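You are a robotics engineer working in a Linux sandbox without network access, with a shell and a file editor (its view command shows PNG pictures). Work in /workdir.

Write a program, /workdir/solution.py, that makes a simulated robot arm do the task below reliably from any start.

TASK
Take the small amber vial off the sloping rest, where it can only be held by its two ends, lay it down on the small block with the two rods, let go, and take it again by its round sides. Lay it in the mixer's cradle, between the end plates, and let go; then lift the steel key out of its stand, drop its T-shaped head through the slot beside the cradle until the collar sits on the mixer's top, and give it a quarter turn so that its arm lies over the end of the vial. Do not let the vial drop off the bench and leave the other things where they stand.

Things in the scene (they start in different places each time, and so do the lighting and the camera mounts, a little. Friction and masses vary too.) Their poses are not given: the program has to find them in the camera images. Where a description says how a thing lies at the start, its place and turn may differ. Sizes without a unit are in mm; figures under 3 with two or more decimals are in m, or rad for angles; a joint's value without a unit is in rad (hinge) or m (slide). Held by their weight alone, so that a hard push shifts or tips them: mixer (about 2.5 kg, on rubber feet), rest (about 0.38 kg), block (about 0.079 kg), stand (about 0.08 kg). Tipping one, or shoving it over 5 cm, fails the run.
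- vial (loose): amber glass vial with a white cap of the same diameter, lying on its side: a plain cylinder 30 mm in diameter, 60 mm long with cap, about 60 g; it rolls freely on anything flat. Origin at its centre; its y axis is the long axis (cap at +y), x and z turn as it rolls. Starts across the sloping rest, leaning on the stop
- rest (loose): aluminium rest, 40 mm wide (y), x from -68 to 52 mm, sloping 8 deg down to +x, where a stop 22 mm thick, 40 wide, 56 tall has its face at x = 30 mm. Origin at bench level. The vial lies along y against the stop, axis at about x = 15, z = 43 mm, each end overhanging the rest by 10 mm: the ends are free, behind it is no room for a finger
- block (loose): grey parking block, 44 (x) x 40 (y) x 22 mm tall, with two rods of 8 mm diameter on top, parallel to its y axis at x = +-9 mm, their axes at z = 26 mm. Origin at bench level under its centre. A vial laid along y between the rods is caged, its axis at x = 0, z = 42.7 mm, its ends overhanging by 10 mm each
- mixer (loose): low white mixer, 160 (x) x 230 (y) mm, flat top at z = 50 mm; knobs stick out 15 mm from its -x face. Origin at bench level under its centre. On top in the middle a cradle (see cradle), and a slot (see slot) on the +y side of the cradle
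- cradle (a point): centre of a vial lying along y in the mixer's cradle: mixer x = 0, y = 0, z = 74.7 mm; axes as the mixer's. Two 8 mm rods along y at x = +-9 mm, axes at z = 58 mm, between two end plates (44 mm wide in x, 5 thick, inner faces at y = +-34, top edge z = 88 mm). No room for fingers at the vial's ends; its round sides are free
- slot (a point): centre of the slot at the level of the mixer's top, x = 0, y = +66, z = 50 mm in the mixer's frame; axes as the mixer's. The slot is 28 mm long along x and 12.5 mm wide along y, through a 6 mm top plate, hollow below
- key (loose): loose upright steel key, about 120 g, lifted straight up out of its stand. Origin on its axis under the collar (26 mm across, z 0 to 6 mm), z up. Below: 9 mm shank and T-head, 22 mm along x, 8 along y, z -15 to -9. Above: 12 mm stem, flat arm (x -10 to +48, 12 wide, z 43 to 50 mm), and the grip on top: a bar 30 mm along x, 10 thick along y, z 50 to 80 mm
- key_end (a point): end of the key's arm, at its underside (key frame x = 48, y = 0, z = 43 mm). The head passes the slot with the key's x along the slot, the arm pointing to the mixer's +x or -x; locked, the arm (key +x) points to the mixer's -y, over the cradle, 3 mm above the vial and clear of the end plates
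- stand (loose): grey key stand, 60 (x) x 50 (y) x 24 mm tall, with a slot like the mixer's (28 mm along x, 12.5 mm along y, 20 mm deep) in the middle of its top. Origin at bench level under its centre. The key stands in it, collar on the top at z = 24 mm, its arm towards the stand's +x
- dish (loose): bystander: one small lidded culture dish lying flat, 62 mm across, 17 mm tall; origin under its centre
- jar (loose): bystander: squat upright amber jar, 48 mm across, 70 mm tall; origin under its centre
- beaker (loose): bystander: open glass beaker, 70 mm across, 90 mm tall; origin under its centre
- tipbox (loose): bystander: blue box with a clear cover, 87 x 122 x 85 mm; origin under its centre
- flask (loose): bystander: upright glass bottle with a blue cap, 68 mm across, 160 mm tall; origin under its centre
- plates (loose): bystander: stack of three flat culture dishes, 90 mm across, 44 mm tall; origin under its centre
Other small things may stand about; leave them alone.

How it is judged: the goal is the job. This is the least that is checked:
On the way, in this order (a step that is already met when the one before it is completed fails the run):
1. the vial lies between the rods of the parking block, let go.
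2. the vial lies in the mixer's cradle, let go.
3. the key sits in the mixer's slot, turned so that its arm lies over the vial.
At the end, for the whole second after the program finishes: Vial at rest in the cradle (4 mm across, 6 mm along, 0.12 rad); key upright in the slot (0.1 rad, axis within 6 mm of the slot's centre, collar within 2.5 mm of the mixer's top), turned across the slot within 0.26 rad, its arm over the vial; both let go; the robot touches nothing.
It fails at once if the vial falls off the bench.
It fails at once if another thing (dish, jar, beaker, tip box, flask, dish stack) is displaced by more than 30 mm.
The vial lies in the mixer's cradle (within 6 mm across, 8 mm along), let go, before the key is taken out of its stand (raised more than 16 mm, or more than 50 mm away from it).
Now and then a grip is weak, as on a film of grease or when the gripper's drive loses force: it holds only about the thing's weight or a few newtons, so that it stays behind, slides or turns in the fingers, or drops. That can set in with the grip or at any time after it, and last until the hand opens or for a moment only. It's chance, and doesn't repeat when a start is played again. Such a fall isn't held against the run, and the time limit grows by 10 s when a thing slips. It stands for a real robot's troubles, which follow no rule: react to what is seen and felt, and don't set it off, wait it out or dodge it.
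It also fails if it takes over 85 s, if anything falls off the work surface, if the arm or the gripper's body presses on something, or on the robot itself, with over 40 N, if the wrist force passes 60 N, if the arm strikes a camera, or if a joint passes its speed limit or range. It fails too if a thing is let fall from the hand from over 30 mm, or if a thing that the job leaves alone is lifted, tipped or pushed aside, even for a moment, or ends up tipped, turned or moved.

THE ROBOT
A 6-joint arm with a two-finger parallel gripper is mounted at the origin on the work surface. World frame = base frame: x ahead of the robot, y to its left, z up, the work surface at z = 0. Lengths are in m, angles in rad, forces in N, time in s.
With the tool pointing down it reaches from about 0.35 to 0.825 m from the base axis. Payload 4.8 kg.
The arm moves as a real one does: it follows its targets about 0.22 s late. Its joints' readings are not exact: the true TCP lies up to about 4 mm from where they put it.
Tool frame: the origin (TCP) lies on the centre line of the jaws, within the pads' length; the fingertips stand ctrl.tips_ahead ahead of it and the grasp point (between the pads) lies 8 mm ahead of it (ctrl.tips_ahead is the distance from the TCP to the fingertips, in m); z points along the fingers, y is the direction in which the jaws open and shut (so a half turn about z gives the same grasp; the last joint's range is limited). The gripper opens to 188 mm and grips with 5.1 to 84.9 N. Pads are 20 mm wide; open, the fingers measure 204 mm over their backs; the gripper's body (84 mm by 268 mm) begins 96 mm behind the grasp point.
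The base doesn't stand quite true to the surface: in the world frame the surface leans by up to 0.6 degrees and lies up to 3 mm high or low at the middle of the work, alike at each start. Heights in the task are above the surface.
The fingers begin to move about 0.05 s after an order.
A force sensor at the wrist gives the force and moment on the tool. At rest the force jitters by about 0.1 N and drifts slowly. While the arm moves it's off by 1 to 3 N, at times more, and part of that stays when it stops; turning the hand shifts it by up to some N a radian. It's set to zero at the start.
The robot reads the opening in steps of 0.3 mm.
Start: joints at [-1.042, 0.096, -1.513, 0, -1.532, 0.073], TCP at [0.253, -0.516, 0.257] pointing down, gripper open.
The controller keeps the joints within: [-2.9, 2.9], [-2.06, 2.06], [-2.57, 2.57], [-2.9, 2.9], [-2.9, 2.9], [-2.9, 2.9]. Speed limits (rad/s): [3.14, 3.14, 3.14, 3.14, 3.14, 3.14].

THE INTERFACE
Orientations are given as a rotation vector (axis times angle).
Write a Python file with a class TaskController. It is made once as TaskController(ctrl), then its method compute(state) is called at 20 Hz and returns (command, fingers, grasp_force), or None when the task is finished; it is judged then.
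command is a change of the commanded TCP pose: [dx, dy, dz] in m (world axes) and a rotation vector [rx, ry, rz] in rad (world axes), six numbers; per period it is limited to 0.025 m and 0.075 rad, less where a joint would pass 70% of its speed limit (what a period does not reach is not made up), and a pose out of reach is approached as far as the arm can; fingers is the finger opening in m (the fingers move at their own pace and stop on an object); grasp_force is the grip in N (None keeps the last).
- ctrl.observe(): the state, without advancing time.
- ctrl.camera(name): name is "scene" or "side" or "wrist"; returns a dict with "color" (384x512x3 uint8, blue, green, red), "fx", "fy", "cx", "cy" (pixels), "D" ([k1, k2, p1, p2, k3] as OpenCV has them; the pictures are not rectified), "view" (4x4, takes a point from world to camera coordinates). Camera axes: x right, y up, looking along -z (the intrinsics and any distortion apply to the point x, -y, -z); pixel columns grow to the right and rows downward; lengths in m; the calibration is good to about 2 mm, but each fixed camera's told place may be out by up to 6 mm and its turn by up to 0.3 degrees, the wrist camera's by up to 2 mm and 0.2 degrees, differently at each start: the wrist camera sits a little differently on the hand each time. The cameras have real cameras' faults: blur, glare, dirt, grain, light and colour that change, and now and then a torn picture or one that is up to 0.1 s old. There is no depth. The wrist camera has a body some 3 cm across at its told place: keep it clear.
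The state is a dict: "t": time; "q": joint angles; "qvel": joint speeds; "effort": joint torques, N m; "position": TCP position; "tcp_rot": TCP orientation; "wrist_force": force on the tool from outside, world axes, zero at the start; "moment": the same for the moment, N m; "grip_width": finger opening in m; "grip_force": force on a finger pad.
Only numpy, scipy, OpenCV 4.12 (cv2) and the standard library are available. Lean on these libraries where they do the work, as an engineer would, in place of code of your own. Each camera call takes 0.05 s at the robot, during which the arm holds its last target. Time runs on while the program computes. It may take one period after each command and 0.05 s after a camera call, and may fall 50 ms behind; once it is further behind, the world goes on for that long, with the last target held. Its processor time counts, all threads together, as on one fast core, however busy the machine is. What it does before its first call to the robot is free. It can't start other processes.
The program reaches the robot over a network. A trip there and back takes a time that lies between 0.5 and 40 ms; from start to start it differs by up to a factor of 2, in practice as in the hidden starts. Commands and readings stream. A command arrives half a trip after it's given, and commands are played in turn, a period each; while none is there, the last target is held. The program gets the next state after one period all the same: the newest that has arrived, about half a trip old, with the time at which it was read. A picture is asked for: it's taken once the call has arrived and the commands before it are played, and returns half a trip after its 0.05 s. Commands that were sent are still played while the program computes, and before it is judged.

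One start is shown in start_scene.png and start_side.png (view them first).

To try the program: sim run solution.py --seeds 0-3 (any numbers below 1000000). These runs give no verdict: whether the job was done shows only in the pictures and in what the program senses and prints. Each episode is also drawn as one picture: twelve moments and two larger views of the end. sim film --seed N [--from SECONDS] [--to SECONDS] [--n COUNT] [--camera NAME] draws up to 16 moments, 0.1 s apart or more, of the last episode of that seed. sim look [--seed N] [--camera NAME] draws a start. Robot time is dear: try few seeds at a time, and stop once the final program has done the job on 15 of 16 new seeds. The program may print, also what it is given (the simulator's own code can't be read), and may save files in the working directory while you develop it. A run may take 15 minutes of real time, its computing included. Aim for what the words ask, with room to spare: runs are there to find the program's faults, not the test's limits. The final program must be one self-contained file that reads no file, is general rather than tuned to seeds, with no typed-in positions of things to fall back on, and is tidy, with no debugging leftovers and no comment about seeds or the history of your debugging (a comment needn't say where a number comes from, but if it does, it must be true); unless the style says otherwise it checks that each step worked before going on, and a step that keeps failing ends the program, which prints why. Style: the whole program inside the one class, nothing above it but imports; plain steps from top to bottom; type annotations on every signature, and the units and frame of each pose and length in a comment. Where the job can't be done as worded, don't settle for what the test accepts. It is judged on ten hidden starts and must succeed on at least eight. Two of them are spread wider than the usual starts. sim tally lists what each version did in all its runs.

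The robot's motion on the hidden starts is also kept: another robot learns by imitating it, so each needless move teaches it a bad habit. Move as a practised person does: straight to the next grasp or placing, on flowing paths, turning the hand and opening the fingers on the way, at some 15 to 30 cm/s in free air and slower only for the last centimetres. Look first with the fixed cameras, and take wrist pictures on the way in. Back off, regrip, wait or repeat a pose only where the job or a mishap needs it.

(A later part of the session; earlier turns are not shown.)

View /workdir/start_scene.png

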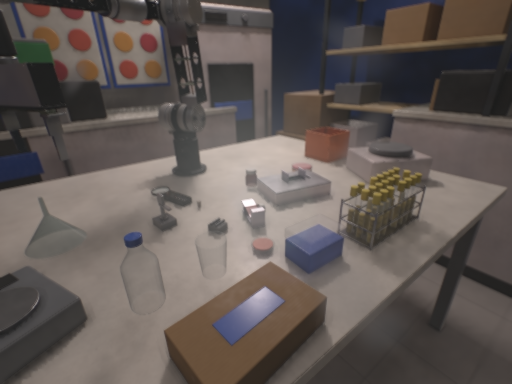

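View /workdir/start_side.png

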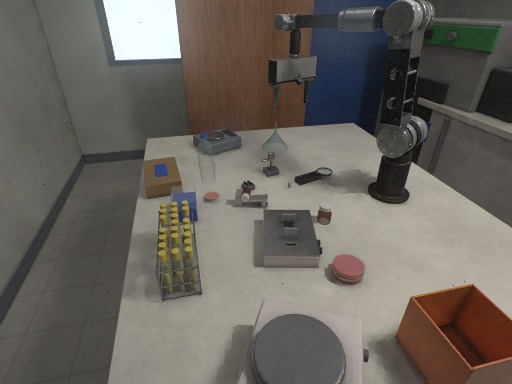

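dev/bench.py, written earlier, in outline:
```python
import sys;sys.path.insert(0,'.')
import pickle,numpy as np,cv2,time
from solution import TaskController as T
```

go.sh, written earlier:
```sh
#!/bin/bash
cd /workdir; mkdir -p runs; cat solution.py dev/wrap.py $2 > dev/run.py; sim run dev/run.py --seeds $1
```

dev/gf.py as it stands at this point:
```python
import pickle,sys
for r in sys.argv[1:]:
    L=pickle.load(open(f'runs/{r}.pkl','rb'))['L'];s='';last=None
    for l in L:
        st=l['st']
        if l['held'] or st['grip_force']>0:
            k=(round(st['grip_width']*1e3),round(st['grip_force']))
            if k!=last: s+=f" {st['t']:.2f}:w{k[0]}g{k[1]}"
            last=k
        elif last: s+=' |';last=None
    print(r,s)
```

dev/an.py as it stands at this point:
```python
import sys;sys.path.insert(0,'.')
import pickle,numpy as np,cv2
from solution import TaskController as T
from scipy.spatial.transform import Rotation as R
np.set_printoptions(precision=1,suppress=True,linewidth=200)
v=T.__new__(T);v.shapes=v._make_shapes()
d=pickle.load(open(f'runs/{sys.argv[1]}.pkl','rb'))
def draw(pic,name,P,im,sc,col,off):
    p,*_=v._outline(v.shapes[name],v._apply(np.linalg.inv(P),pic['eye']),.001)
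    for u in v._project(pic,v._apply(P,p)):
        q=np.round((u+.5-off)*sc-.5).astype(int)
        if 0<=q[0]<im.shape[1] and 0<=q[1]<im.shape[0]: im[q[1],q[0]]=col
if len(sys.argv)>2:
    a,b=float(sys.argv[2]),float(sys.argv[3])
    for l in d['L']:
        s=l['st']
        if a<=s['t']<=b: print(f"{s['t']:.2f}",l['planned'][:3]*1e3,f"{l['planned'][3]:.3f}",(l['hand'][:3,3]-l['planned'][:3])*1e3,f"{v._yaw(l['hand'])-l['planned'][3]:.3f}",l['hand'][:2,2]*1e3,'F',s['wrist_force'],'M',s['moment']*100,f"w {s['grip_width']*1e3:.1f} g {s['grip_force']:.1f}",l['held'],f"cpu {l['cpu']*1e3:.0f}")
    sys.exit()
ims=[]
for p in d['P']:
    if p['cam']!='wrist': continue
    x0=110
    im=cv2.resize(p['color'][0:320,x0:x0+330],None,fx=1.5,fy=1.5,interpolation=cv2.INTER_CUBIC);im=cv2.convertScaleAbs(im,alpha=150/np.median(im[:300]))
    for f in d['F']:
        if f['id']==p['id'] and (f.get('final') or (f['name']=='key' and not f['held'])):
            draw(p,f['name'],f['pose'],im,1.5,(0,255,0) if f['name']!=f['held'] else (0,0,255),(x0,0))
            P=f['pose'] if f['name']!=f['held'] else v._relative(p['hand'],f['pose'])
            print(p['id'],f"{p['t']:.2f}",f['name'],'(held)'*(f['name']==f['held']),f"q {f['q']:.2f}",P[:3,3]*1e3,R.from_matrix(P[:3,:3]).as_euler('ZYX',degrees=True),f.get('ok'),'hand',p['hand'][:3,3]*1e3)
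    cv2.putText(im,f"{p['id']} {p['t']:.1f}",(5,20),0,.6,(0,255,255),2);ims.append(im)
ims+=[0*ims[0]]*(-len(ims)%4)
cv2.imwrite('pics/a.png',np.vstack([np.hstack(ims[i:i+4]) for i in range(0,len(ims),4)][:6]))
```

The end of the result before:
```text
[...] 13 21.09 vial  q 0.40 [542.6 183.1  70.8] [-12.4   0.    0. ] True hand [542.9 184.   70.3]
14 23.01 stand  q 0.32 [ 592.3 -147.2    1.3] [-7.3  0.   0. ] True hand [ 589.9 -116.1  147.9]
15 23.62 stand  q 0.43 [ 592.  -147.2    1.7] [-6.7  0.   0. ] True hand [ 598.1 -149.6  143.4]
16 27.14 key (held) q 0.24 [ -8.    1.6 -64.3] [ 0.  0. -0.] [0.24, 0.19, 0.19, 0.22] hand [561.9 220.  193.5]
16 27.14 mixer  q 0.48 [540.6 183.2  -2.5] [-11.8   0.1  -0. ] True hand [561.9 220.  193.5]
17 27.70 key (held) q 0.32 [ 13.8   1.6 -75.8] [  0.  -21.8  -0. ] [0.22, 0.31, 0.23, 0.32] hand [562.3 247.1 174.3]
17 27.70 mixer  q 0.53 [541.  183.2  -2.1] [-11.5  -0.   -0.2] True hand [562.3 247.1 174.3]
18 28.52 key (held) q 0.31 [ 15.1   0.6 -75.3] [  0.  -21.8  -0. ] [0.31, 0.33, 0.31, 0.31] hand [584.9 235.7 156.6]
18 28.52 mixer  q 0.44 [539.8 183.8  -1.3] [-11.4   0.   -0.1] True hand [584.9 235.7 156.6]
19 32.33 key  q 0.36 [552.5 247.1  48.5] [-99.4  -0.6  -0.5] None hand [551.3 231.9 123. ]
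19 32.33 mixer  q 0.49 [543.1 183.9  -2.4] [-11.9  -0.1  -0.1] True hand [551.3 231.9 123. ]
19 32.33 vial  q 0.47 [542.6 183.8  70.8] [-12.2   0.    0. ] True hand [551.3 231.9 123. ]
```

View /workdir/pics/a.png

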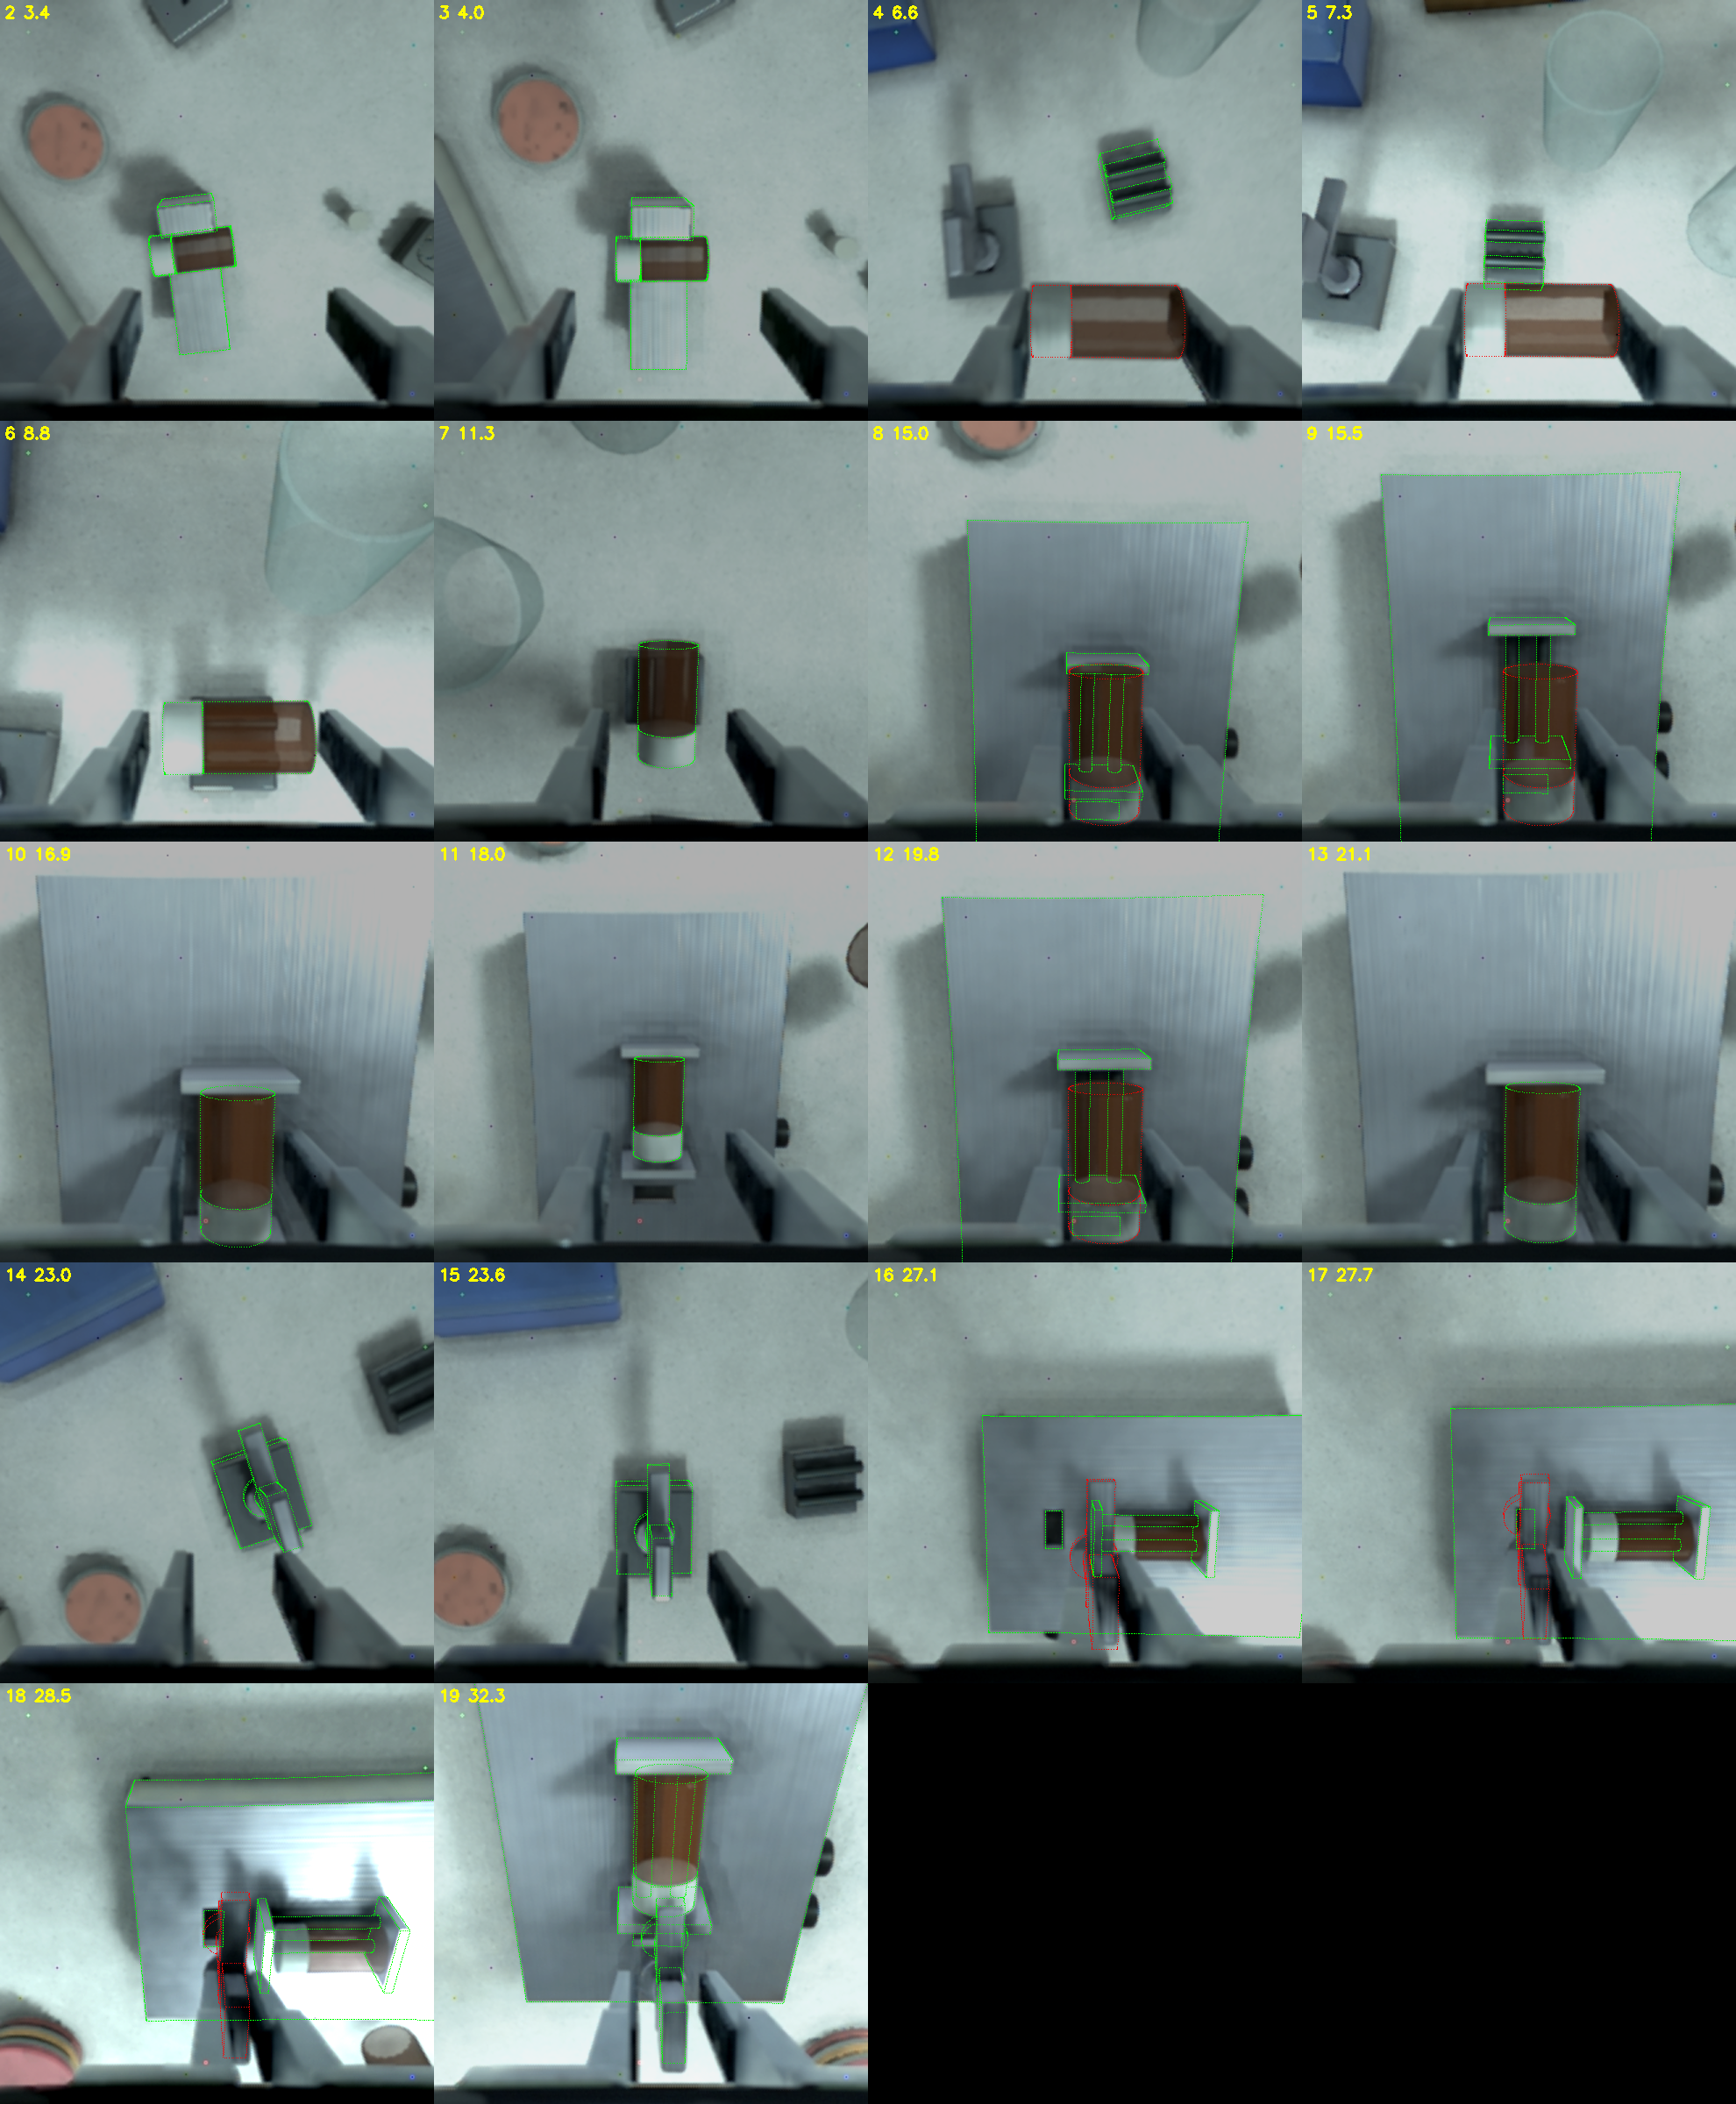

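```bash
cd /workdir; cat > dev/kz.py <<'E'
import sys;sys.path.insert(0,'dev')
from bench import *
ims=[]
for r in map(int,sys.argv[1:]):
    d=pickle.load(open(f'runs/{r}.pkl','rb'))
    for f in [f for f in d['F'] if f.get('final') and f['name']=='key'==f['held']][:4]:
        p=d['P'][f['id']];pic=prep(p);c=np.array([245,140])
        cr=p['color'][140:315,245:330]
        im=cv2.resize(cv2.convertScaleAbs(cr,alpha=130/np.median(cr[:90])),None,fx=3.5,fy=3.5,interpolation=cv2.INTER_CUBIC);i2=im.copy()
        Q=f['pose'];l,al,sh=v._outline(v.shapes['key'],v._apply(np.linalg.inv(Q),pic['eye']),.0015)
        for u in v._project(pic,v._apply(Q,l)):
            cv2.circle(i2,((u+.5-c)*3.5).astype(int),1,(0,255,0) if pic['clear'][int(u[1])+80,int(u[0])+80] else (0,0,255))
        cv2.putText(im,f"{r}:{f['id']}",(5,20),0,.6,(0,255,255),2);ims+=[im,i2]
ims+=[0*ims[0]]*(-len(ims)%6)
cv2.imwrite('pics/a.png',np.vstack([np.hstack(ims[i:i+6]) for i in range(0,len(ims),6)]))
E
python3 dev/kz.py 14 11 12 13; python3 dev/an.py 14 24.4 26
```

View /workdir/pics/a.png

```text
24.44 [ 595.9 -147.7   89.7] -0.118 [-0.  -0.6  0.3] -0.000 [ 0.5 -0.1] F [ 1.8 -0.9 -1.6] M [ 1.3 -6.6  0.7] w 22.7 g 0.0 None cpu 0
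24.49 [ 595.9 -147.7   89.7] -0.118 [ 0.1 -0.6  0.3] -0.000 [0.  0.1] F [ 1.9 -0.2 -1.6] M [-16.1  -7.9   2.9] w 11.7 g 0.9 None cpu 0
24.54 [ 595.9 -147.7   89.7] -0.118 [ 0.2 -0.5  0.3] -0.001 [-0.2 -0. ] F [ 1.9 -1.1 -1.6] M [-6.6 -9.1  1.9] w 10.0 g 20.0 None cpu 0
24.59 [ 595.9 -147.7   90. ] -0.118 [ 0.2 -0.5  0. ] -0.001 [-0.2 -0.1] F [ 1.9 -0.7 -1. ] M [ 4.7 -9.   2.2] w 10.0 g 20.0 key cpu 0
24.64 [ 595.9 -147.7   90.9] -0.118 [ 0.2 -0.5 -1. ] -0.001 [-0.  -0.1] F [ 1.9 -0.6 -1.2] M [ 0.1 -8.3  2.3] w 10.0 g 20.0 key cpu 0
24.69 [ 595.9 -147.7   92.4] -0.118 [ 0.2 -0.5 -2.4] -0.001 [-0.3 -0.1] F [ 2.1 -0.6 -1.3] M [ 4.1 -7.9  1.9] w 10.0 g 20.0 key cpu 0
24.74 [ 595.9 -147.7   94.4] -0.118 [ 0.2 -0.5 -4.4] -0.001 [-0.1 -0.1] F [ 1.8 -0.8 -1.5] M [-0.5 -8.9  0.2] w 10.0 g 20.0 key cpu 0
24.79 [ 595.9 -147.7   96.8] -0.118 [ 0.2 -0.5 -6.8] -0.001 [-0.2 -0. ] F [ 2.4 -0.8 -1. ] M [ -1.2 -10.5   2.6] w 10.0 g 20.0 key cpu 1
24.84 [ 595.9 -147.7   99.4] -0.118 [-0.5 -0.4 -9.4] -0.000 [ 1.8 -0.4] F [ 2.5 -1.1 -1.7] M [ -5.3 -15.4   0.6] w 10.0 g 20.0 key cpu 0
24.89 [ 595.9 -147.7  102.2] -0.118 [ -1.9  -0.2 -12.2] -0.001 [ 5.8 -1.1] F [ 1.9 -1.  -2.5] M [ -3.2 -11.8   1.7] w 10.0 g 20.0 key cpu 0
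24.94 [ 595.9 -147.7  105. ] -0.118 [ -3.1   0.1 -14.3] -0.001 [ 9.4 -1.9] F [ 1.6 -1.1 -4.5] M [ 0.2 -7.8  1.1] w 10.0 g 20.0 key cpu 0
24.99 [ 595.9 -147.7  107.6] -0.118 [ -3.2   0.1 -14.2] -0.001 [ 9.8 -1.9] F [ 1.7 -1.4 -3.4] M [-0.7 -3.6  1.8] w 10.0 g 20.0 key cpu 0
25.04 [ 595.9 -147.7  110. ] -0.118 [ -2.4  -0.  -12.7] -0.001 [ 7.8 -1.6] F [ 2.  -1.5 -3.1] M [ 0.5 -7.2  0.2] w 10.0 g 20.0 key cpu 0
25.09 [ 595.9 -147.7  112. ] -0.118 [ -1.5  -0.2 -10.7] -0.000 [ 5.2 -1. ] F [ 2.3 -1.4 -2.5] M [ -3.4 -10.3   1.8] w 10.0 g 20.0 key cpu 0
25.14 [ 595.9 -147.7  115. ] -0.118 [ -1.   -0.3 -10.1] -0.000 [ 3.7 -0.8] F [ 1.8 -0.6 -2.3] M [ 0.3 -8.5  1.7] w 10.0 g 20.0 key cpu 0
25.19 [ 595.9 -147.7  120.4] -0.118 [ -0.7  -0.4 -12.3] -0.001 [ 2.6 -0.6] F [ 2.1 -0.8 -2.5] M [-0.8 -8.5  4.2] w 10.0 g 20.0 key cpu 0
25.24 [ 595.9 -147.7  127.7] -0.118 [ -0.5  -0.4 -16.9] -0.001 [ 2.2 -0.5] F [ 2.  -0.7 -2.9] M [ -1.9 -10.3   1.3] w 10.0 g 20.0 key cpu 0
25.29 [ 595.9 -147.7  136.7] -0.118 [ -0.8  -0.3 -22.6] -0.001 [ 2.7 -0.7] F [ 2.2 -0.8 -3.7] M [-1.  -6.2  0.2] w 10.0 g 20.0 key cpu 0
25.34 [ 595.9 -147.7  147. ] -0.118 [ -0.9  -0.3 -27.8] -0.001 [ 3.1 -0.8] F [ 1.9 -0.7 -4.9] M [-2.7 -5.5  1.3] w 10.0 g 20.0 key cpu 0
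25.39 [ 595.9 -147.7  157.7] -0.118 [ -0.7  -0.3 -31.5] -0.001 [ 2.8 -0.7] F [ 1.6 -0.4 -4.2] M [-1.1 -6.9  1.9] w 10.0 g 20.0 key cpu 0
25.44 [ 595.9 -147.   168. ] -0.118 [ -0.2  -1.1 -32.9] -0.000 [ 2.1 -0.6] F [ 1.8 -0.6 -4.2] M [-1.3 -8.1  3. ] w 10.0 g 20.0 key cpu 1
25.49 [ 595.7 -145.1  177. ] -0.118 [  0.4  -3.  -31.7] 0.000 [ 1.1 -0.4] F [ 1.3 -1.1 -3.3] M [-1.4 -7.3  2.4] w 10.0 g 20.0 key cpu 0
25.54 [ 595.4 -142.   184. ] -0.119 [  1.   -6.2 -28.1] 0.001 [ 0.1 -0.2] F [ 2.2 -1.7 -3. ] M [-1.1 -8.2  2.1] w 10.0 g 20.0 key cpu 0
25.59 [ 595.  -137.5  188.5] -0.120 [  1.6 -10.5 -22.2] 0.002 [-0.8  0.2] F [ 2.4 -1.6 -2.4] M [-10.8  -6.4   2.4] w 10.0 g 20.0 key cpu 0
25.64 [ 594.5 -131.9  190. ] -0.121 [  2.1 -14.5 -14.4] 0.003 [-1.6  0.4] F [ 2.1 -1.6 -2.3] M [-8.3 -9.7  0.3] w 10.0 g 20.0 key cpu 0
25.69 [ 593.9 -125.1  190. ] -0.123 [  2.5 -18.5  -6.8] 0.003 [-2.3  0.5] F [ 2.1 -2.2 -1.1] M [-11.2  -7.4   2.5] w 10.0 g 20.0 key cpu 0
25.74 [ 593.2 -117.2  190. ] -0.125 [  2.9 -22.2  -1.8] 0.004 [-2.7  0.6] F [ 1.3 -2.  -1.1] M [-10.5  -7.8   0.7] w 10.0 g 20.0 key cpu 0
25.79 [ 592.4 -108.1  190. ] -0.127 [  3.2 -25.6   0.9] 0.004 [-2.1  0.2] F [ 1.4 -1.6 -3.3] M [-7.1 -3.9  2.5] w 10.0 g 20.0 key cpu 0
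25.84 [591.5 -98.1 190. ] -0.129 [  4.2 -29.1   3.1] 0.005 [-3.3  0.6] F [ 1.5 -2.4 -2.4] M [-9.5 -7.3  2.1] w 10.0 g 20.0 key cpu 0
25.89 [590.5 -87.1 190. ] -0.132 [  5.6 -32.1   3.8] 0.006 [-6.   0.8] F [ 3.6 -2.4 -1.7] M [-11.3 -19.9   2.7] w 10.0 g 20.0 key cpu 1
25.94 [589.4 -75.2 190. ] -0.134 [  5.2 -34.9   3.3] 0.007 [-3.8  0.4] F [ 2.1 -2.1 -2.9] M [-6.2 -5.3  0.2] w 10.0 g 20.0 key cpu 0
25.99 [588.3 -62.5 190. ] -0.137 [  5.1 -37.6   3.1] 0.008 [-2.4  0.2] F [ 1.2 -1.7 -2.3] M [-8.  -6.5  3.6] w 10.0 g 20.0 key cpu 0
```

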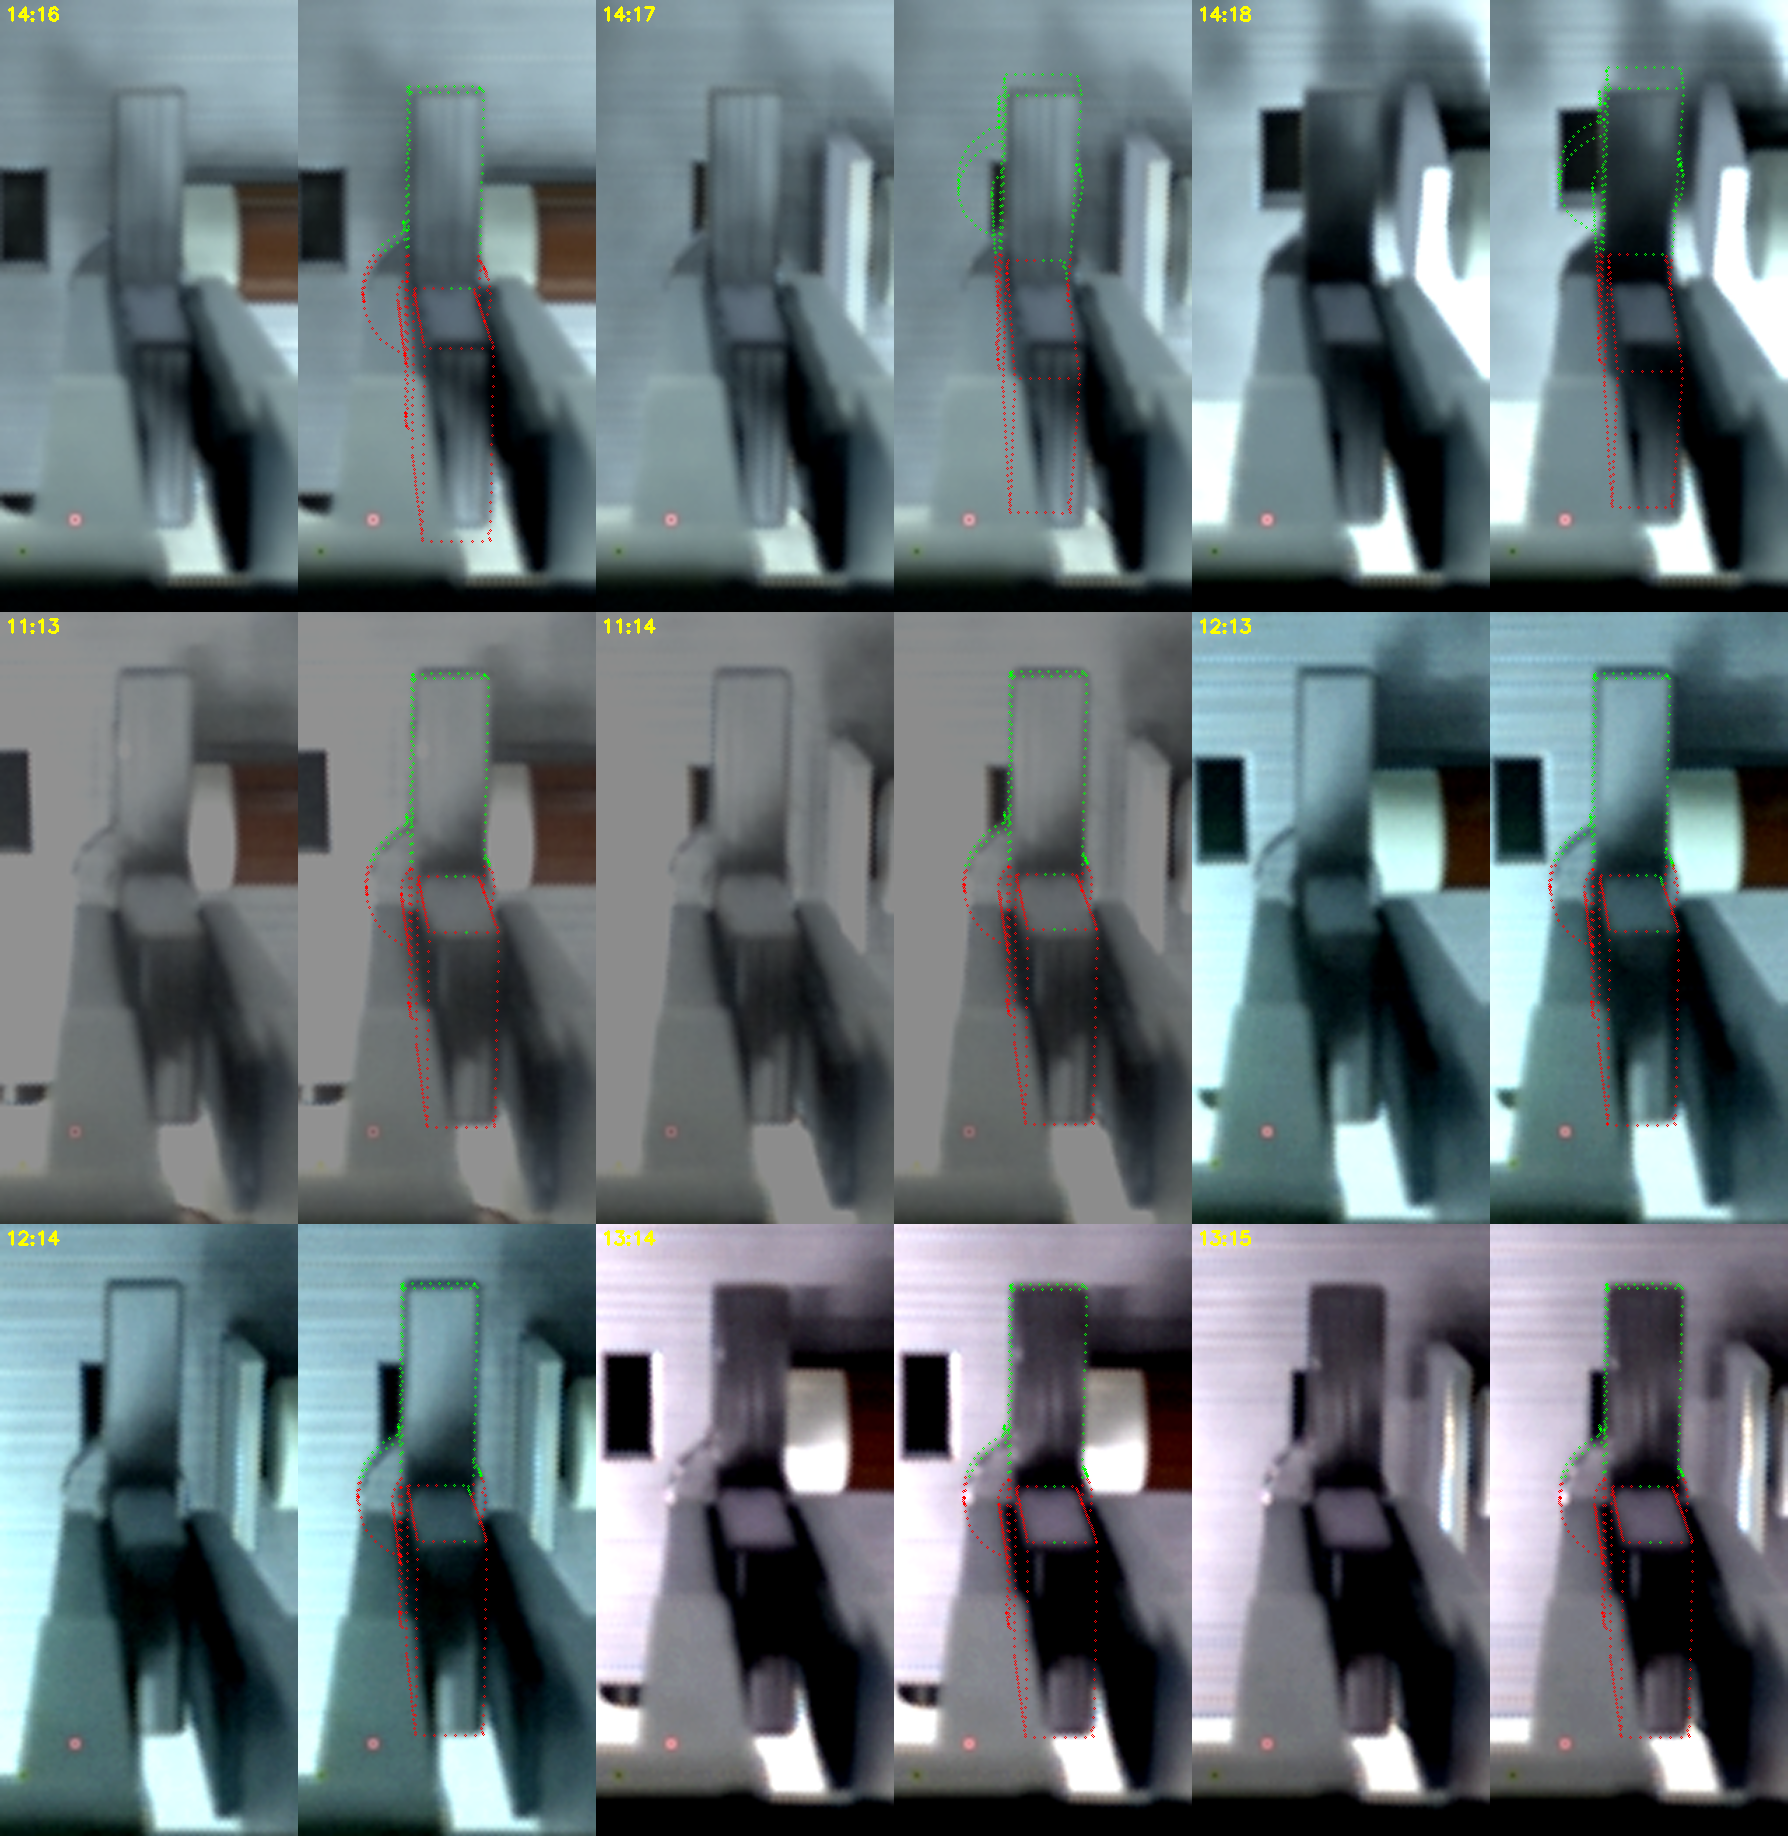

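```bash
cd /workdir && cat -n solution.py | sed -n 1,430p
```

```bash
cd /workdir && cat -n solution.py | sed -n 431,900p
```

```bash
cd /workdir && cat dev/go.sh dev/wrap.py dev/an.py dev/kz.py dev/bench.py; ls runs data pics; sim tally
```

```text
     1	from typing import Any, Callable, Generator, Optional, Sequence
     2	
     3	import cv2
     4	import numpy as np
     5	from scipy.spatial.transform import Rotation
     6	
     7	
     8	class TaskController:
     9	    """Moves the vial from the rest over the block into the mixer's cradle and locks the key over it.
    10	
    11	    Lengths are in m, angles in rad and forces in N unless a comment says mm. A pose is a 4x4 matrix,
    12	    in the world frame unless a comment names another. The hand frame has its origin at the grasp
    13	    point, x towards the wrist camera, y along the jaws' travel and z up the fingers. A hand place is
    14	    [x, y, z, yaw, pitch] of that frame in the world.
    15	    """
    16	
    17	    Steps = Generator[tuple, None, Any]  # yields one command a period
    18	
    19	    class Mishap(Exception):
    20	        """A step went wrong in a way that another try may mend."""
    21	
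    22	    PERIOD = 0.05  # s
    23	    SPEED = 0.32  # m/s, peak in free air
    24	    ACCELERATION = 1.3  # m/s^2, peak
    25	    TURN_SPEED = 1.4  # rad/s, peak
    26	    LEAD = 0.11  # s by which commands run ahead of the plan, to offset the arm's lag
    27	    CREEP = 0.02  # m/s, while feeling for contact
    28	    WRIST_RANGE = 2.8  # rad, usable range of the last joint
    29	    GRASP_AHEAD = 0.008  # m from the TCP to the grasp point, along the fingers
    30	    START = (0.253, -0.516, 0.249, -1.115, 0.0)  # hand place the arm is commanded to when the program begins
    31	    CRUISE = 0.145  # m, world z of the grasp point in transit, empty or with the vial
    32	    KEY_CRUISE = 0.19  # m, the same with the key hanging below the fingers
    33	    GRIP = 20.0  # N
    34	    TOUCH = 3.5  # N, rise of the upward force that counts as contact
    35	    TRIES = 5
    36	
    37	    ON_REST = (0.015, 0.0, 0.043)  # m, vial's centre in the rest's frame
    38	    ON_BLOCK = (0.0, 0.0, 0.0427)  # m, vial's centre in the block's frame
    39	    CRADLE = (0.0, 0.0, 0.0747)  # m, vial's centre in the mixer's frame
    40	    SLOT = (0.0, 0.066, 0.050)  # m, seated key's origin in the mixer's frame
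    41	    IN_STAND = (0.0, 0.0, 0.024)  # m, key's origin in the stand's frame
    42	    KEY_HOLD = (0.004, 0.0, 0.064)  # m, grasp point in the key's frame, above its centre of mass
    43	
    44	    # For measuring with the wrist camera: radius (m), doubt about the height (m), least share of the outline
    45	    # that must be confirmed, and the turns (rad) by which the fixed cameras may have been deceived.
    46	    SIGHTING = {
    47	        "vial": (0.05, 0.001, 0.35, ()),
    48	        "rest": (0.06, 0.002, 0.25, ()),
    49	        "block": (0.03, 0.0005, 0.3, (np.pi / 2,)),
    50	        "stand": (0.04, 0.002, 0.27, ()),
    51	        "mixer": (0.11, 0.002, 0.3, ()),
    52	    }
    53	
    54	    # Evidence maps of a picture: 0 to 7 are edges by direction, then these.
    55	    DARK, LIGHT, AMBER, BLUE, HOLE = range(8, 13)
    56	
    57	    def __init__(self, ctrl: Any) -> None:
    58	        cv2.setNumThreads(1)
    59	        self.ctrl = ctrl
    60	        self.shapes = self._make_shapes()
    61	        self.patches = self._make_patches()
    62	        self.templates = {name: self._make_templates(name) for name in self.patches}
    63	        self.state: dict = {}
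    64	        self.poses: dict[str, np.ndarray] = {}  # pose of each thing, m, world
    65	        self.others: dict[str, list] = {}  # runner-up poses from the fixed cameras, m, world
    66	        self.held: Optional[str] = None
    67	        self.held_width = 0.0  # m, jaw opening on the held thing
    68	        self.grip = np.eye(4)  # pose of the held thing, m, hand frame
    69	        self.slot_sightings: list = []  # the slot's measured place (m, world) and the hand's turn at the time
    70	        self.mount = np.eye(4)  # told pose of the wrist camera, m, hand frame
    71	        self.goal = np.array(self.START)  # hand place at which the moves under way will end
    72	        self.planned = self.goal.copy()  # hand place planned for this period
    73	        self.sent = self._frame(self.goal)  # commanded hand pose, m, world
    74	        self.moves: list[list] = []  # overlapping moves: [change of hand place, periods, periods left]
    75	        self.opening = 0.188  # m, commanded jaw opening
    76	        self.job = self._job()
    77	
    78	    def compute(self, state: dict) -> Optional[tuple]:
    79	        self.state = state
    80	        return next(self.job, None)
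    81	
    82	    # ------------------------------------------------------------------ the job
    83	
    84	    def _job(self) -> Steps:
    85	        self._survey()
    86	        for title, step, find in (
    87	            ("park the vial on the block", self._park_vial, self._find_vial),
    88	            ("lay the vial in the cradle", self._load_cradle, self._find_vial),
    89	            ("lock the key", self._lock_key, self._find_key),
    90	        ):
    91	            for attempt in range(self.TRIES):
    92	                try:
    93	                    if attempt and not self.held:
    94	                        yield from find()
    95	                    yield from step()
    96	                    break
    97	                except self.Mishap as mishap:
    98	                    print(f"{self.state['t']:.1f} s, trying to {title}: {mishap}")
    99	            else:
   100	                print(f"Stopped: could not {title} in {self.TRIES} tries.")
   101	                return
   102	        yield from self._finish_moves()
   103	        print("Done: the vial lies in the cradle under the locked key.")
   104	
   105	    def _park_vial(self) -> Steps:
   106	        if not self.held:
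   107	            yield from self._take_vial(by_ends=True)
   108	        yield from self._lay_vial("block", self.ON_BLOCK)
   109	
   110	    def _load_cradle(self) -> Steps:
   111	        if not self.held:
   112	            yield from self._take_vial(by_ends=False)
   113	        yield from self._lay_vial("mixer", self.CRADLE)
   114	
   115	    def _lock_key(self) -> Steps:
   116	        if not self.held:
   117	            yield from self._take_key()
   118	        yield from self._insert_key()
   119	        yield from self._turn_key()
   120	
   121	    def _take_vial(self, by_ends: bool) -> Steps:
   122	        width = 0.060 if by_ends else 0.030  # m between the pads
   123	        on_rest = np.linalg.norm(self._at("rest", self.ON_REST) - self.poses["vial"][:3, 3]) < 0.01
   124	
   125	        def grasp() -> np.ndarray:
   126	            vial = self.poses["vial"]
   127	            yaw = self._hand_yaw(vial[:3, 3], self._yaw(vial) + (0 if by_ends else np.pi / 2), np.pi)
   128	            return np.r_[vial[:3, 3], yaw, self._lean(vial[:3, 3], yaw)]
   129	
   130	        def look(picture: dict) -> bool:
   131	            if on_rest:
   132	                if not self._sight(picture, "rest"):
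   133	                    return False
   134	                self.poses["vial"] = self.poses["rest"] @ self._pose(*self.ON_REST)
   135	            return self._sight(picture, "vial")
   136	
   137	        yield from self._approach("vial", grasp, look, (self.CRUISE, 0.11), width + 0.022)
   138	        yield from self._grasp(grasp(), "vial", width)
   139	
   140	    def _lay_vial(self, base: str, seat: Sequence[float]) -> Steps:
   141	        """Lay the held vial on the rods of `base`; `seat` is its centre there, m, in the base's frame."""
   142	        by_ends = self.held_width > 0.045
   143	
   144	        def place() -> np.ndarray:
   145	            centre = self._at(base, seat)  # m, world
   146	            yaw = self._hand_yaw(centre, self._yaw(self.poses[base]) + (0 if by_ends else np.pi / 2), np.pi)
   147	            pitch = self._lean(centre, yaw) if by_ends else np.arctan(self.grip[2, 1] / self.grip[0, 1])
   148	            return self._place_holding(centre, yaw, pitch)
   149	
   150	        def look(picture: dict) -> bool:
   151	            self._sight_held(picture)
   152	            return self._sight(picture, base)
   153	
   154	        yield from self._approach(base, place, look, (self.CRUISE, 0.13), short=0.018 if by_ends else 0.0)
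   155	        self.slot_sightings = [(self._at("mixer", self.SLOT), self._hand()[:3, :3])]
   156	        high = yield from self._lower(place())
   157	        if high > 0.007:
   158	            yield from self._back_off(0.03)
   159	            raise self.Mishap(f"the vial met something {high * 1e3:.0f} mm above its seat")
   160	        picture = yield from self._let_go(0.016, 0.045)
   161	        seen = self._sight(picture, "vial")
   162	        off = self._relative(self.poses[base], self.poses["vial"])[:3, 3] - seat  # m, base's frame
   163	        if not seen or (np.abs(off) > (0.006, 0.008, 0.007)).any():
   164	            raise self.Mishap("the vial does not lie between the rods")
   165	
   166	    def _take_key(self) -> Steps:
   167	        def grasp() -> np.ndarray:
   168	            hold = self._at("key", self.KEY_HOLD)  # m, world
   169	            return np.r_[hold, self._hand_yaw(hold, self._yaw(self.poses["key"]), 2 * np.pi), 0.0]
   170	
   171	        def look(picture: dict) -> bool:
   172	            seen = self._sight(picture, "stand")
   173	            self.poses["key"] = self.poses["stand"] @ self._pose(*self.IN_STAND)
   174	            return seen
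   175	
   176	        yield from self._approach("key", grasp, look, (self.CRUISE, 0.135), 0.036)
   177	        yield from self._grasp(grasp(), "key", 0.010)
   178	
   179	    def _insert_key(self) -> Steps:
   180	        def place() -> np.ndarray:
   181	            slot = self._at("mixer", self.SLOT)  # m, world
   182	            yaw = self._hand_yaw(slot, self._yaw(self.poses["mixer"]), 2 * np.pi)
   183	            return self._place_holding(slot, yaw, np.arctan(-self.grip[0, 2] / self.grip[2, 2]))
   184	
   185	        def look(picture: dict) -> bool:
   186	            self._sight_held(picture)
   187	            return self._sight(picture, "mixer")
   188	
   189	        yield from self._approach("mixer", place, look, (self.KEY_CRUISE, 0.16))
   190	        self.slot_sightings[1:] = [(self._at("mixer", self.SLOT), self._hand()[:3, :3])]
   191	        high = yield from self._lower(place(), 0.020)
   192	        if high > 0.004:
   193	            yield from self._back_off(0.02)
   194	            raise self.Mishap(f"the key stopped {high * 1e3:.0f} mm above its seat")
   195	
   196	    def _turn_key(self) -> Steps:
   197	        (first, first_turn), (second, second_turn) = self.slot_sightings
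   198	        error = np.linalg.solve((second_turn - first_turn)[:2, :2], (second - first)[:2])  # m, hand frame
   199	        print("camera error", error * 1e3, "grip", self.grip[:3, 3] * 1e3)
   200	        self.grip[:2, 3] = self.grip[0, 3] - error[0], 0.0
   201	        axis = (self._frame(self.goal) @ self.grip)[:3, 3]  # m, world, on the key's axis
   202	        start, periods = self.goal[3], 36
   203	        for k in range(1, periods + 1):
   204	            yaw = start - np.pi / 2 * self._ease(k / periods)
   205	            self.goal = self._place_holding(axis, yaw, self.goal[4])
   206	            yield from self._tick()
   207	        yield from self._wait(3)
   208	        picture = yield from self._let_go(0.02, 0.05)
   209	        key, quality = self._fit(picture, "key", self.poses["key"], (0.002, 0.002, 0.002, 0.02, 0.02, 0.1))
   210	        self._screen(picture, self.shapes["key"], key)
   211	        self._sight(picture, "mixer")
   212	        self._sight(picture, "vial")
   213	        r = self._relative(self.poses["mixer"], key); v = self._relative(self.poses["mixer"], self.poses["vial"])
   214	        print("key", r[:3, 3] * 1e3, self._yaw(r), r[:2, 2], quality, "vial", v[:3, 3] * 1e3, self._yaw(v))
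   215	
   216	    def _find_vial(self) -> Steps:
   217	        yield from self._back_off(0.05)
   218	
   219	    def _find_key(self) -> Steps:
   220	        yield from self._back_off(0.05)
   221	
   222	    # ------------------------------------------------------------------ handling
   223	
   224	    def _approach(
   225	        self,
   226	        name: str,
   227	        target: Callable[[], np.ndarray],
   228	        look: Callable[[dict], bool],
   229	        heights: tuple[float, float],
   230	        opening: float = 0.0,
   231	        short: float = 0.0,
   232	    ) -> Steps:
   233	        """Travel to above the hand place `target()`, which `look` corrects from wrist pictures on the way.
   234	
   235	        `heights` are the grasp point's world z, m, in transit and on arrival. The jaws go to `opening` m on
   236	        the way, and the hand stops `short` m behind the target, so that the camera sees past a held thing.
   237	        """
   238	
   239	        def above() -> np.ndarray:
   240	            place = target()
   241	            back = short - max(hover - place[2], 0) * np.tan(place[4])  # m, against the hand's x
   242	            return place - back * np.array([np.cos(place[3]), np.sin(place[3]), 0, 0, 0])
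   243	
   244	        cruise, hover = heights
   245	        far = np.linalg.norm(target()[:2] - self.goal[:2]) > 0.03
   246	        if not far:
   247	            cruise = hover = max(self.goal[2], target()[2] + 0.045)
   248	        self._move_to_height(max(cruise, min(self.goal[2], 0.2)))
   249	        while self.planned[2] < cruise - (0.04 if far else 0.015):
   250	            yield from self._tick()
   251	        periods = self._move_over(above())
   252	        yield from self._wait(min(periods, 6))
   253	        self.opening = opening
   254	        if far:
   255	            yield from self._wait(periods - 11)
   256	            if look(self._picture("wrist")):
   257	                self._move_over(above(), 7)
   258	            self._move_to_height(hover, 14)
   259	        for _ in range(4):
   260	            while any(change[[0, 1, 3, 4]].any() for change, _, _ in self.moves):
   261	                yield from self._tick()
   262	            yield from self._wait(3)
   263	            picture = self._picture("wrist")
   264	            if look(picture):
   265	                left = self._relative(picture["hand"], self._frame(above()))  # m, hand frame
   266	                if np.linalg.norm(above()[:2] - picture["hand"][:2, 3]) < 0.01 and abs(self._yaw(left)) < 0.12:
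   267	                    return
   268	                yield from self._catch_up()
   269	                self._move_over(above())
   270	        raise self.Mishap(f"the {name} is not seen where it should be")
   271	
   272	    def _catch_up(self) -> Steps:
   273	        """If the arm rests away from its commanded pose, as after meeting a limit, command on from where it is."""
   274	        if np.linalg.norm(self._hand()[:2, 3] - self.goal[:2]) > 0.005 or abs(self._yaw(self._relative(self._hand(), self.sent))) > 0.05:
   275	            yield from self._finish_moves()
   276	            yield from self._wait(8)
   277	            self.sent = self._hand()
   278	
   279	    def _grasp(self, place: np.ndarray, name: str, width: float) -> Steps:
   280	        """Go down to the hand place and close on a thing that is `width` m thick."""
   281	        self._move_to_height(place[2], self._move_over(place, 6) + 6)
   282	        yield from self._finish_moves()
   283	        self.opening = 0.0
   284	        for _ in range(20):
   285	            last = self.state["grip_width"]
   286	            yield from self._tick()
   287	            if self.state["grip_width"] < width + 0.005 and last - self.state["grip_width"] < 0.0005:
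   288	                break
   289	        if abs(self.state["grip_width"] - width) > 0.004:
   290	            self.opening = width + 0.022
   291	            raise self.Mishap(f"the jaws closed to {self.state['grip_width'] * 1e3:.0f} mm, not on the {name}")
   292	        self.held, self.held_width = name, self.state["grip_width"]
   293	        self.grip = self._relative(self._hand(), self.poses[name])
   294	        self.grip[1, 3] = 0.0
   295	        self._move_to_height(place[2] + 0.025, 14)
   296	        yield from self._wait(7 if name == "vial" else 11)
   297	
   298	    def _lower(self, place: np.ndarray, slow: float = 0.006) -> Steps:
   299	        """Lower the held thing until it touches, creeping the last `slow` m to the hand place.
   300	
   301	        Returns the height above that place, m, at which the hand stopped.
   302	        """
   303	        self._move_to_height(place[2] + slow, self._move_over(place, 6) + 5)
   304	        floor = place[2] - 0.003  # m, world z
   305	        forces = [self.state["wrist_force"][2]]
   306	        for _ in range(120):
   307	            if all(left <= 2 for _, _, left in self.moves):
   308	                self.goal[2] = max(self.goal[2] - self.CREEP * self.PERIOD, floor)
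   309	            yield from self._tick()
   310	            height, force = self._hand()[2, 3], self.state["wrist_force"][2]
   311	            near = height < place[2] + slow + 0.004
   312	            if force - np.median(forces[-10:]) > self.TOUCH * (1 if near else 2) or height < floor + 0.001:
   313	                break
   314	            forces.append(force)
   315	        self._halt(height)
   316	        yield from self._tick()
   317	        return height - place[2]
   318	
   319	    def _let_go(self, wider: float, rise: float) -> Steps:
   320	        """Open the jaws by `wider` m, take a wrist picture and start to rise by `rise` m."""
   321	        self.poses[self.held] = self._hand() @ self.grip
   322	        self.held, self.opening = None, self.held_width + wider
   323	        for _ in range(12):
   324	            yield from self._tick()
   325	            if self.state["grip_width"] > self.opening - 0.003:
   326	                break
   327	        picture = self._picture("wrist")
   328	        self._move_to_height(self.goal[2] + rise, 14)
   329	        yield from self._wait(4)
   330	        return picture
   331	
   332	    def _back_off(self, rise: float) -> Steps:
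   333	        """Rise by `rise` m."""
   334	        self._move_to_height(self.goal[2] + rise)
   335	        yield from self._finish_moves()
   336	
   337	    def _place_holding(self, point: np.ndarray, yaw: float, pitch: float) -> np.ndarray:
   338	        """Hand place that puts the held thing's origin at `point` (m, world)."""
   339	        turn = self._frame(np.r_[0, 0, 0, yaw, pitch])[:3, :3]
   340	        return np.r_[point - turn @ self.grip[:3, 3], yaw, pitch]
   341	
   342	    def _hand_yaw(self, point: np.ndarray, yaw: float, symmetry: float) -> float:
   343	        """The equivalent of `yaw` nearest the hand's own that the last joint allows at `point` (m, world)."""
   344	        options = yaw + symmetry * np.arange(-3, 4)
   345	        joint = np.abs(self._base_angle(point) - options)
   346	        cost = np.abs(options - self.goal[3]) + 100 * np.maximum(joint - self.WRIST_RANGE, 0)
   347	        if joint[cost.argmin()] > self.WRIST_RANGE + 0.08:
   348	            raise self.Mishap("the wrist cannot turn far enough")
   349	        return float(options[cost.argmin()])
   350	
   351	    @staticmethod
   352	    def _base_angle(point: np.ndarray) -> float:
   353	        """First joint's angle with the hand over `point` (m, world); the wrist is set 0.042 m aside."""
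   354	        return float(np.arctan2(point[1], point[0]) + 0.042 / np.hypot(point[0], point[1]))
   355	
   356	    def _lean(self, point: np.ndarray, yaw: float) -> float:
   357	        """Least pitch that keeps the gripper's body off the flask's cap when grasping at `point` (m, world)."""
   358	        ahead, aside, _ = self._relative(self._pose(*point, yaw), self.poses["flask"])[:3, 3]  # m, level hand frame
   359	        room = 0.034  # m from the flask's axis: its cap and a margin
   360	        for pitch in np.arange(0.0, 0.55, 0.05):
   361	            edge = 0.042 * np.cos(pitch) - 0.096 * np.sin(pitch)  # m, body's lower edge towards the flask
   362	            if np.hypot(max(abs(ahead) - edge, 0), max(abs(aside) - 0.134, 0)) > room:
   363	                break
   364	        return float(-np.sign(ahead) * pitch)
   365	
   366	    # ------------------------------------------------------------------ motion
   367	
   368	    def _move(self, change: np.ndarray, least: int = 4) -> int:
   369	        """Add a smooth move of the hand place to those under way; returns how many periods it takes."""
   370	        swing = self._base_angle(self.goal + change) - self._base_angle(self.goal)  # rad, first joint
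   371	        distance, turn = np.linalg.norm(change[:3]), max(np.linalg.norm(change[3:]), 0.75 * abs(change[3] - swing))
   372	        time = np.pi * max(
   373	            distance / self.SPEED / 2, np.sqrt(distance / self.ACCELERATION / 2), turn / self.TURN_SPEED / 2, np.sqrt(turn / 12)
   374	        )
   375	        periods = max(int(np.ceil(time / self.PERIOD)), least)
   376	        self.moves.append([change, periods, periods])
   377	        self.goal = self.goal + change
   378	        return periods
   379	
   380	    def _move_over(self, place: np.ndarray, least: int = 4) -> int:
   381	        return self._move((place - self.goal) * (1, 1, 0, 1, 1), least)
   382	
   383	    def _move_to_height(self, z: float, least: int = 4) -> int:
   384	        return self._move(np.array([0, 0, z - self.goal[2], 0, 0]), least)
   385	
   386	    def _halt(self, z: float) -> None:
   387	        """Drop the moves under way and stay at world height `z`, m."""
   388	        self.moves = []
   389	        self.planned[2] = z
   390	        self.goal = self.planned.copy()
   391	
   392	    def _finish_moves(self) -> Steps:
   393	        while self.moves:
   394	            yield from self._tick()
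   395	
   396	    def _wait(self, periods: int) -> Steps:
   397	        for _ in range(periods):
   398	            yield from self._tick()
   399	
   400	    def _tick(self) -> Steps:
   401	        """Send one period of the moves under way, and check that a held thing is still there."""
   402	        for move in self.moves:
   403	            move[2] -= 1
   404	        self.moves = [move for move in self.moves if move[2]]
   405	        place = self.goal - sum(change * self._ease(left / periods) for change, periods, left in self.moves)
   406	        wanted = self._frame(place + (place - self.planned) * self.LEAD / self.PERIOD)
   407	        self.planned = place
   408	        to_tcp = np.array([0, 0, self.GRASP_AHEAD, 1])  # m, hand frame
   409	        shift = ((wanted - self.sent) @ to_tcp)[:3]
   410	        turn = Rotation.from_matrix(wanted[:3, :3] @ self.sent[:3, :3].T).as_rotvec()
   411	        shift *= 0.0245 / max(np.linalg.norm(shift), 0.0245)
   412	        turn *= 0.074 / max(np.linalg.norm(turn), 0.074)
   413	        tcp = (self.sent @ to_tcp)[:3] + shift
   414	        self.sent[:3, :3] = Rotation.from_rotvec(turn).as_matrix() @ self.sent[:3, :3]
   415	        self.sent[:3, 3] = tcp - self.sent[:3, 2] * self.GRASP_AHEAD
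   416	        yield np.r_[shift, turn], self.opening, self.GRIP
   417	        if self.held and self.state["grip_width"] < self.held_width - 0.005:
   418	            name, self.held = self.held, None
   419	            self.opening = self.held_width + 0.022
   420	            raise self.Mishap(f"the {name} slipped out of the fingers")
   421	
   422	    def _hand(self) -> np.ndarray:
   423	        """Hand pose as the joints read it, m, world."""
   424	        pose = np.eye(4)
   425	        pose[:3, :3] = Rotation.from_rotvec(self.state["tcp_rot"]).as_matrix() * (1, -1, -1)
   426	        pose[:3, 3] = self.state["position"] - pose[:3, 2] * self.GRASP_AHEAD
   427	        return pose
   428	
   429	    @staticmethod
   430	    def _ease(share: float) -> float:
```

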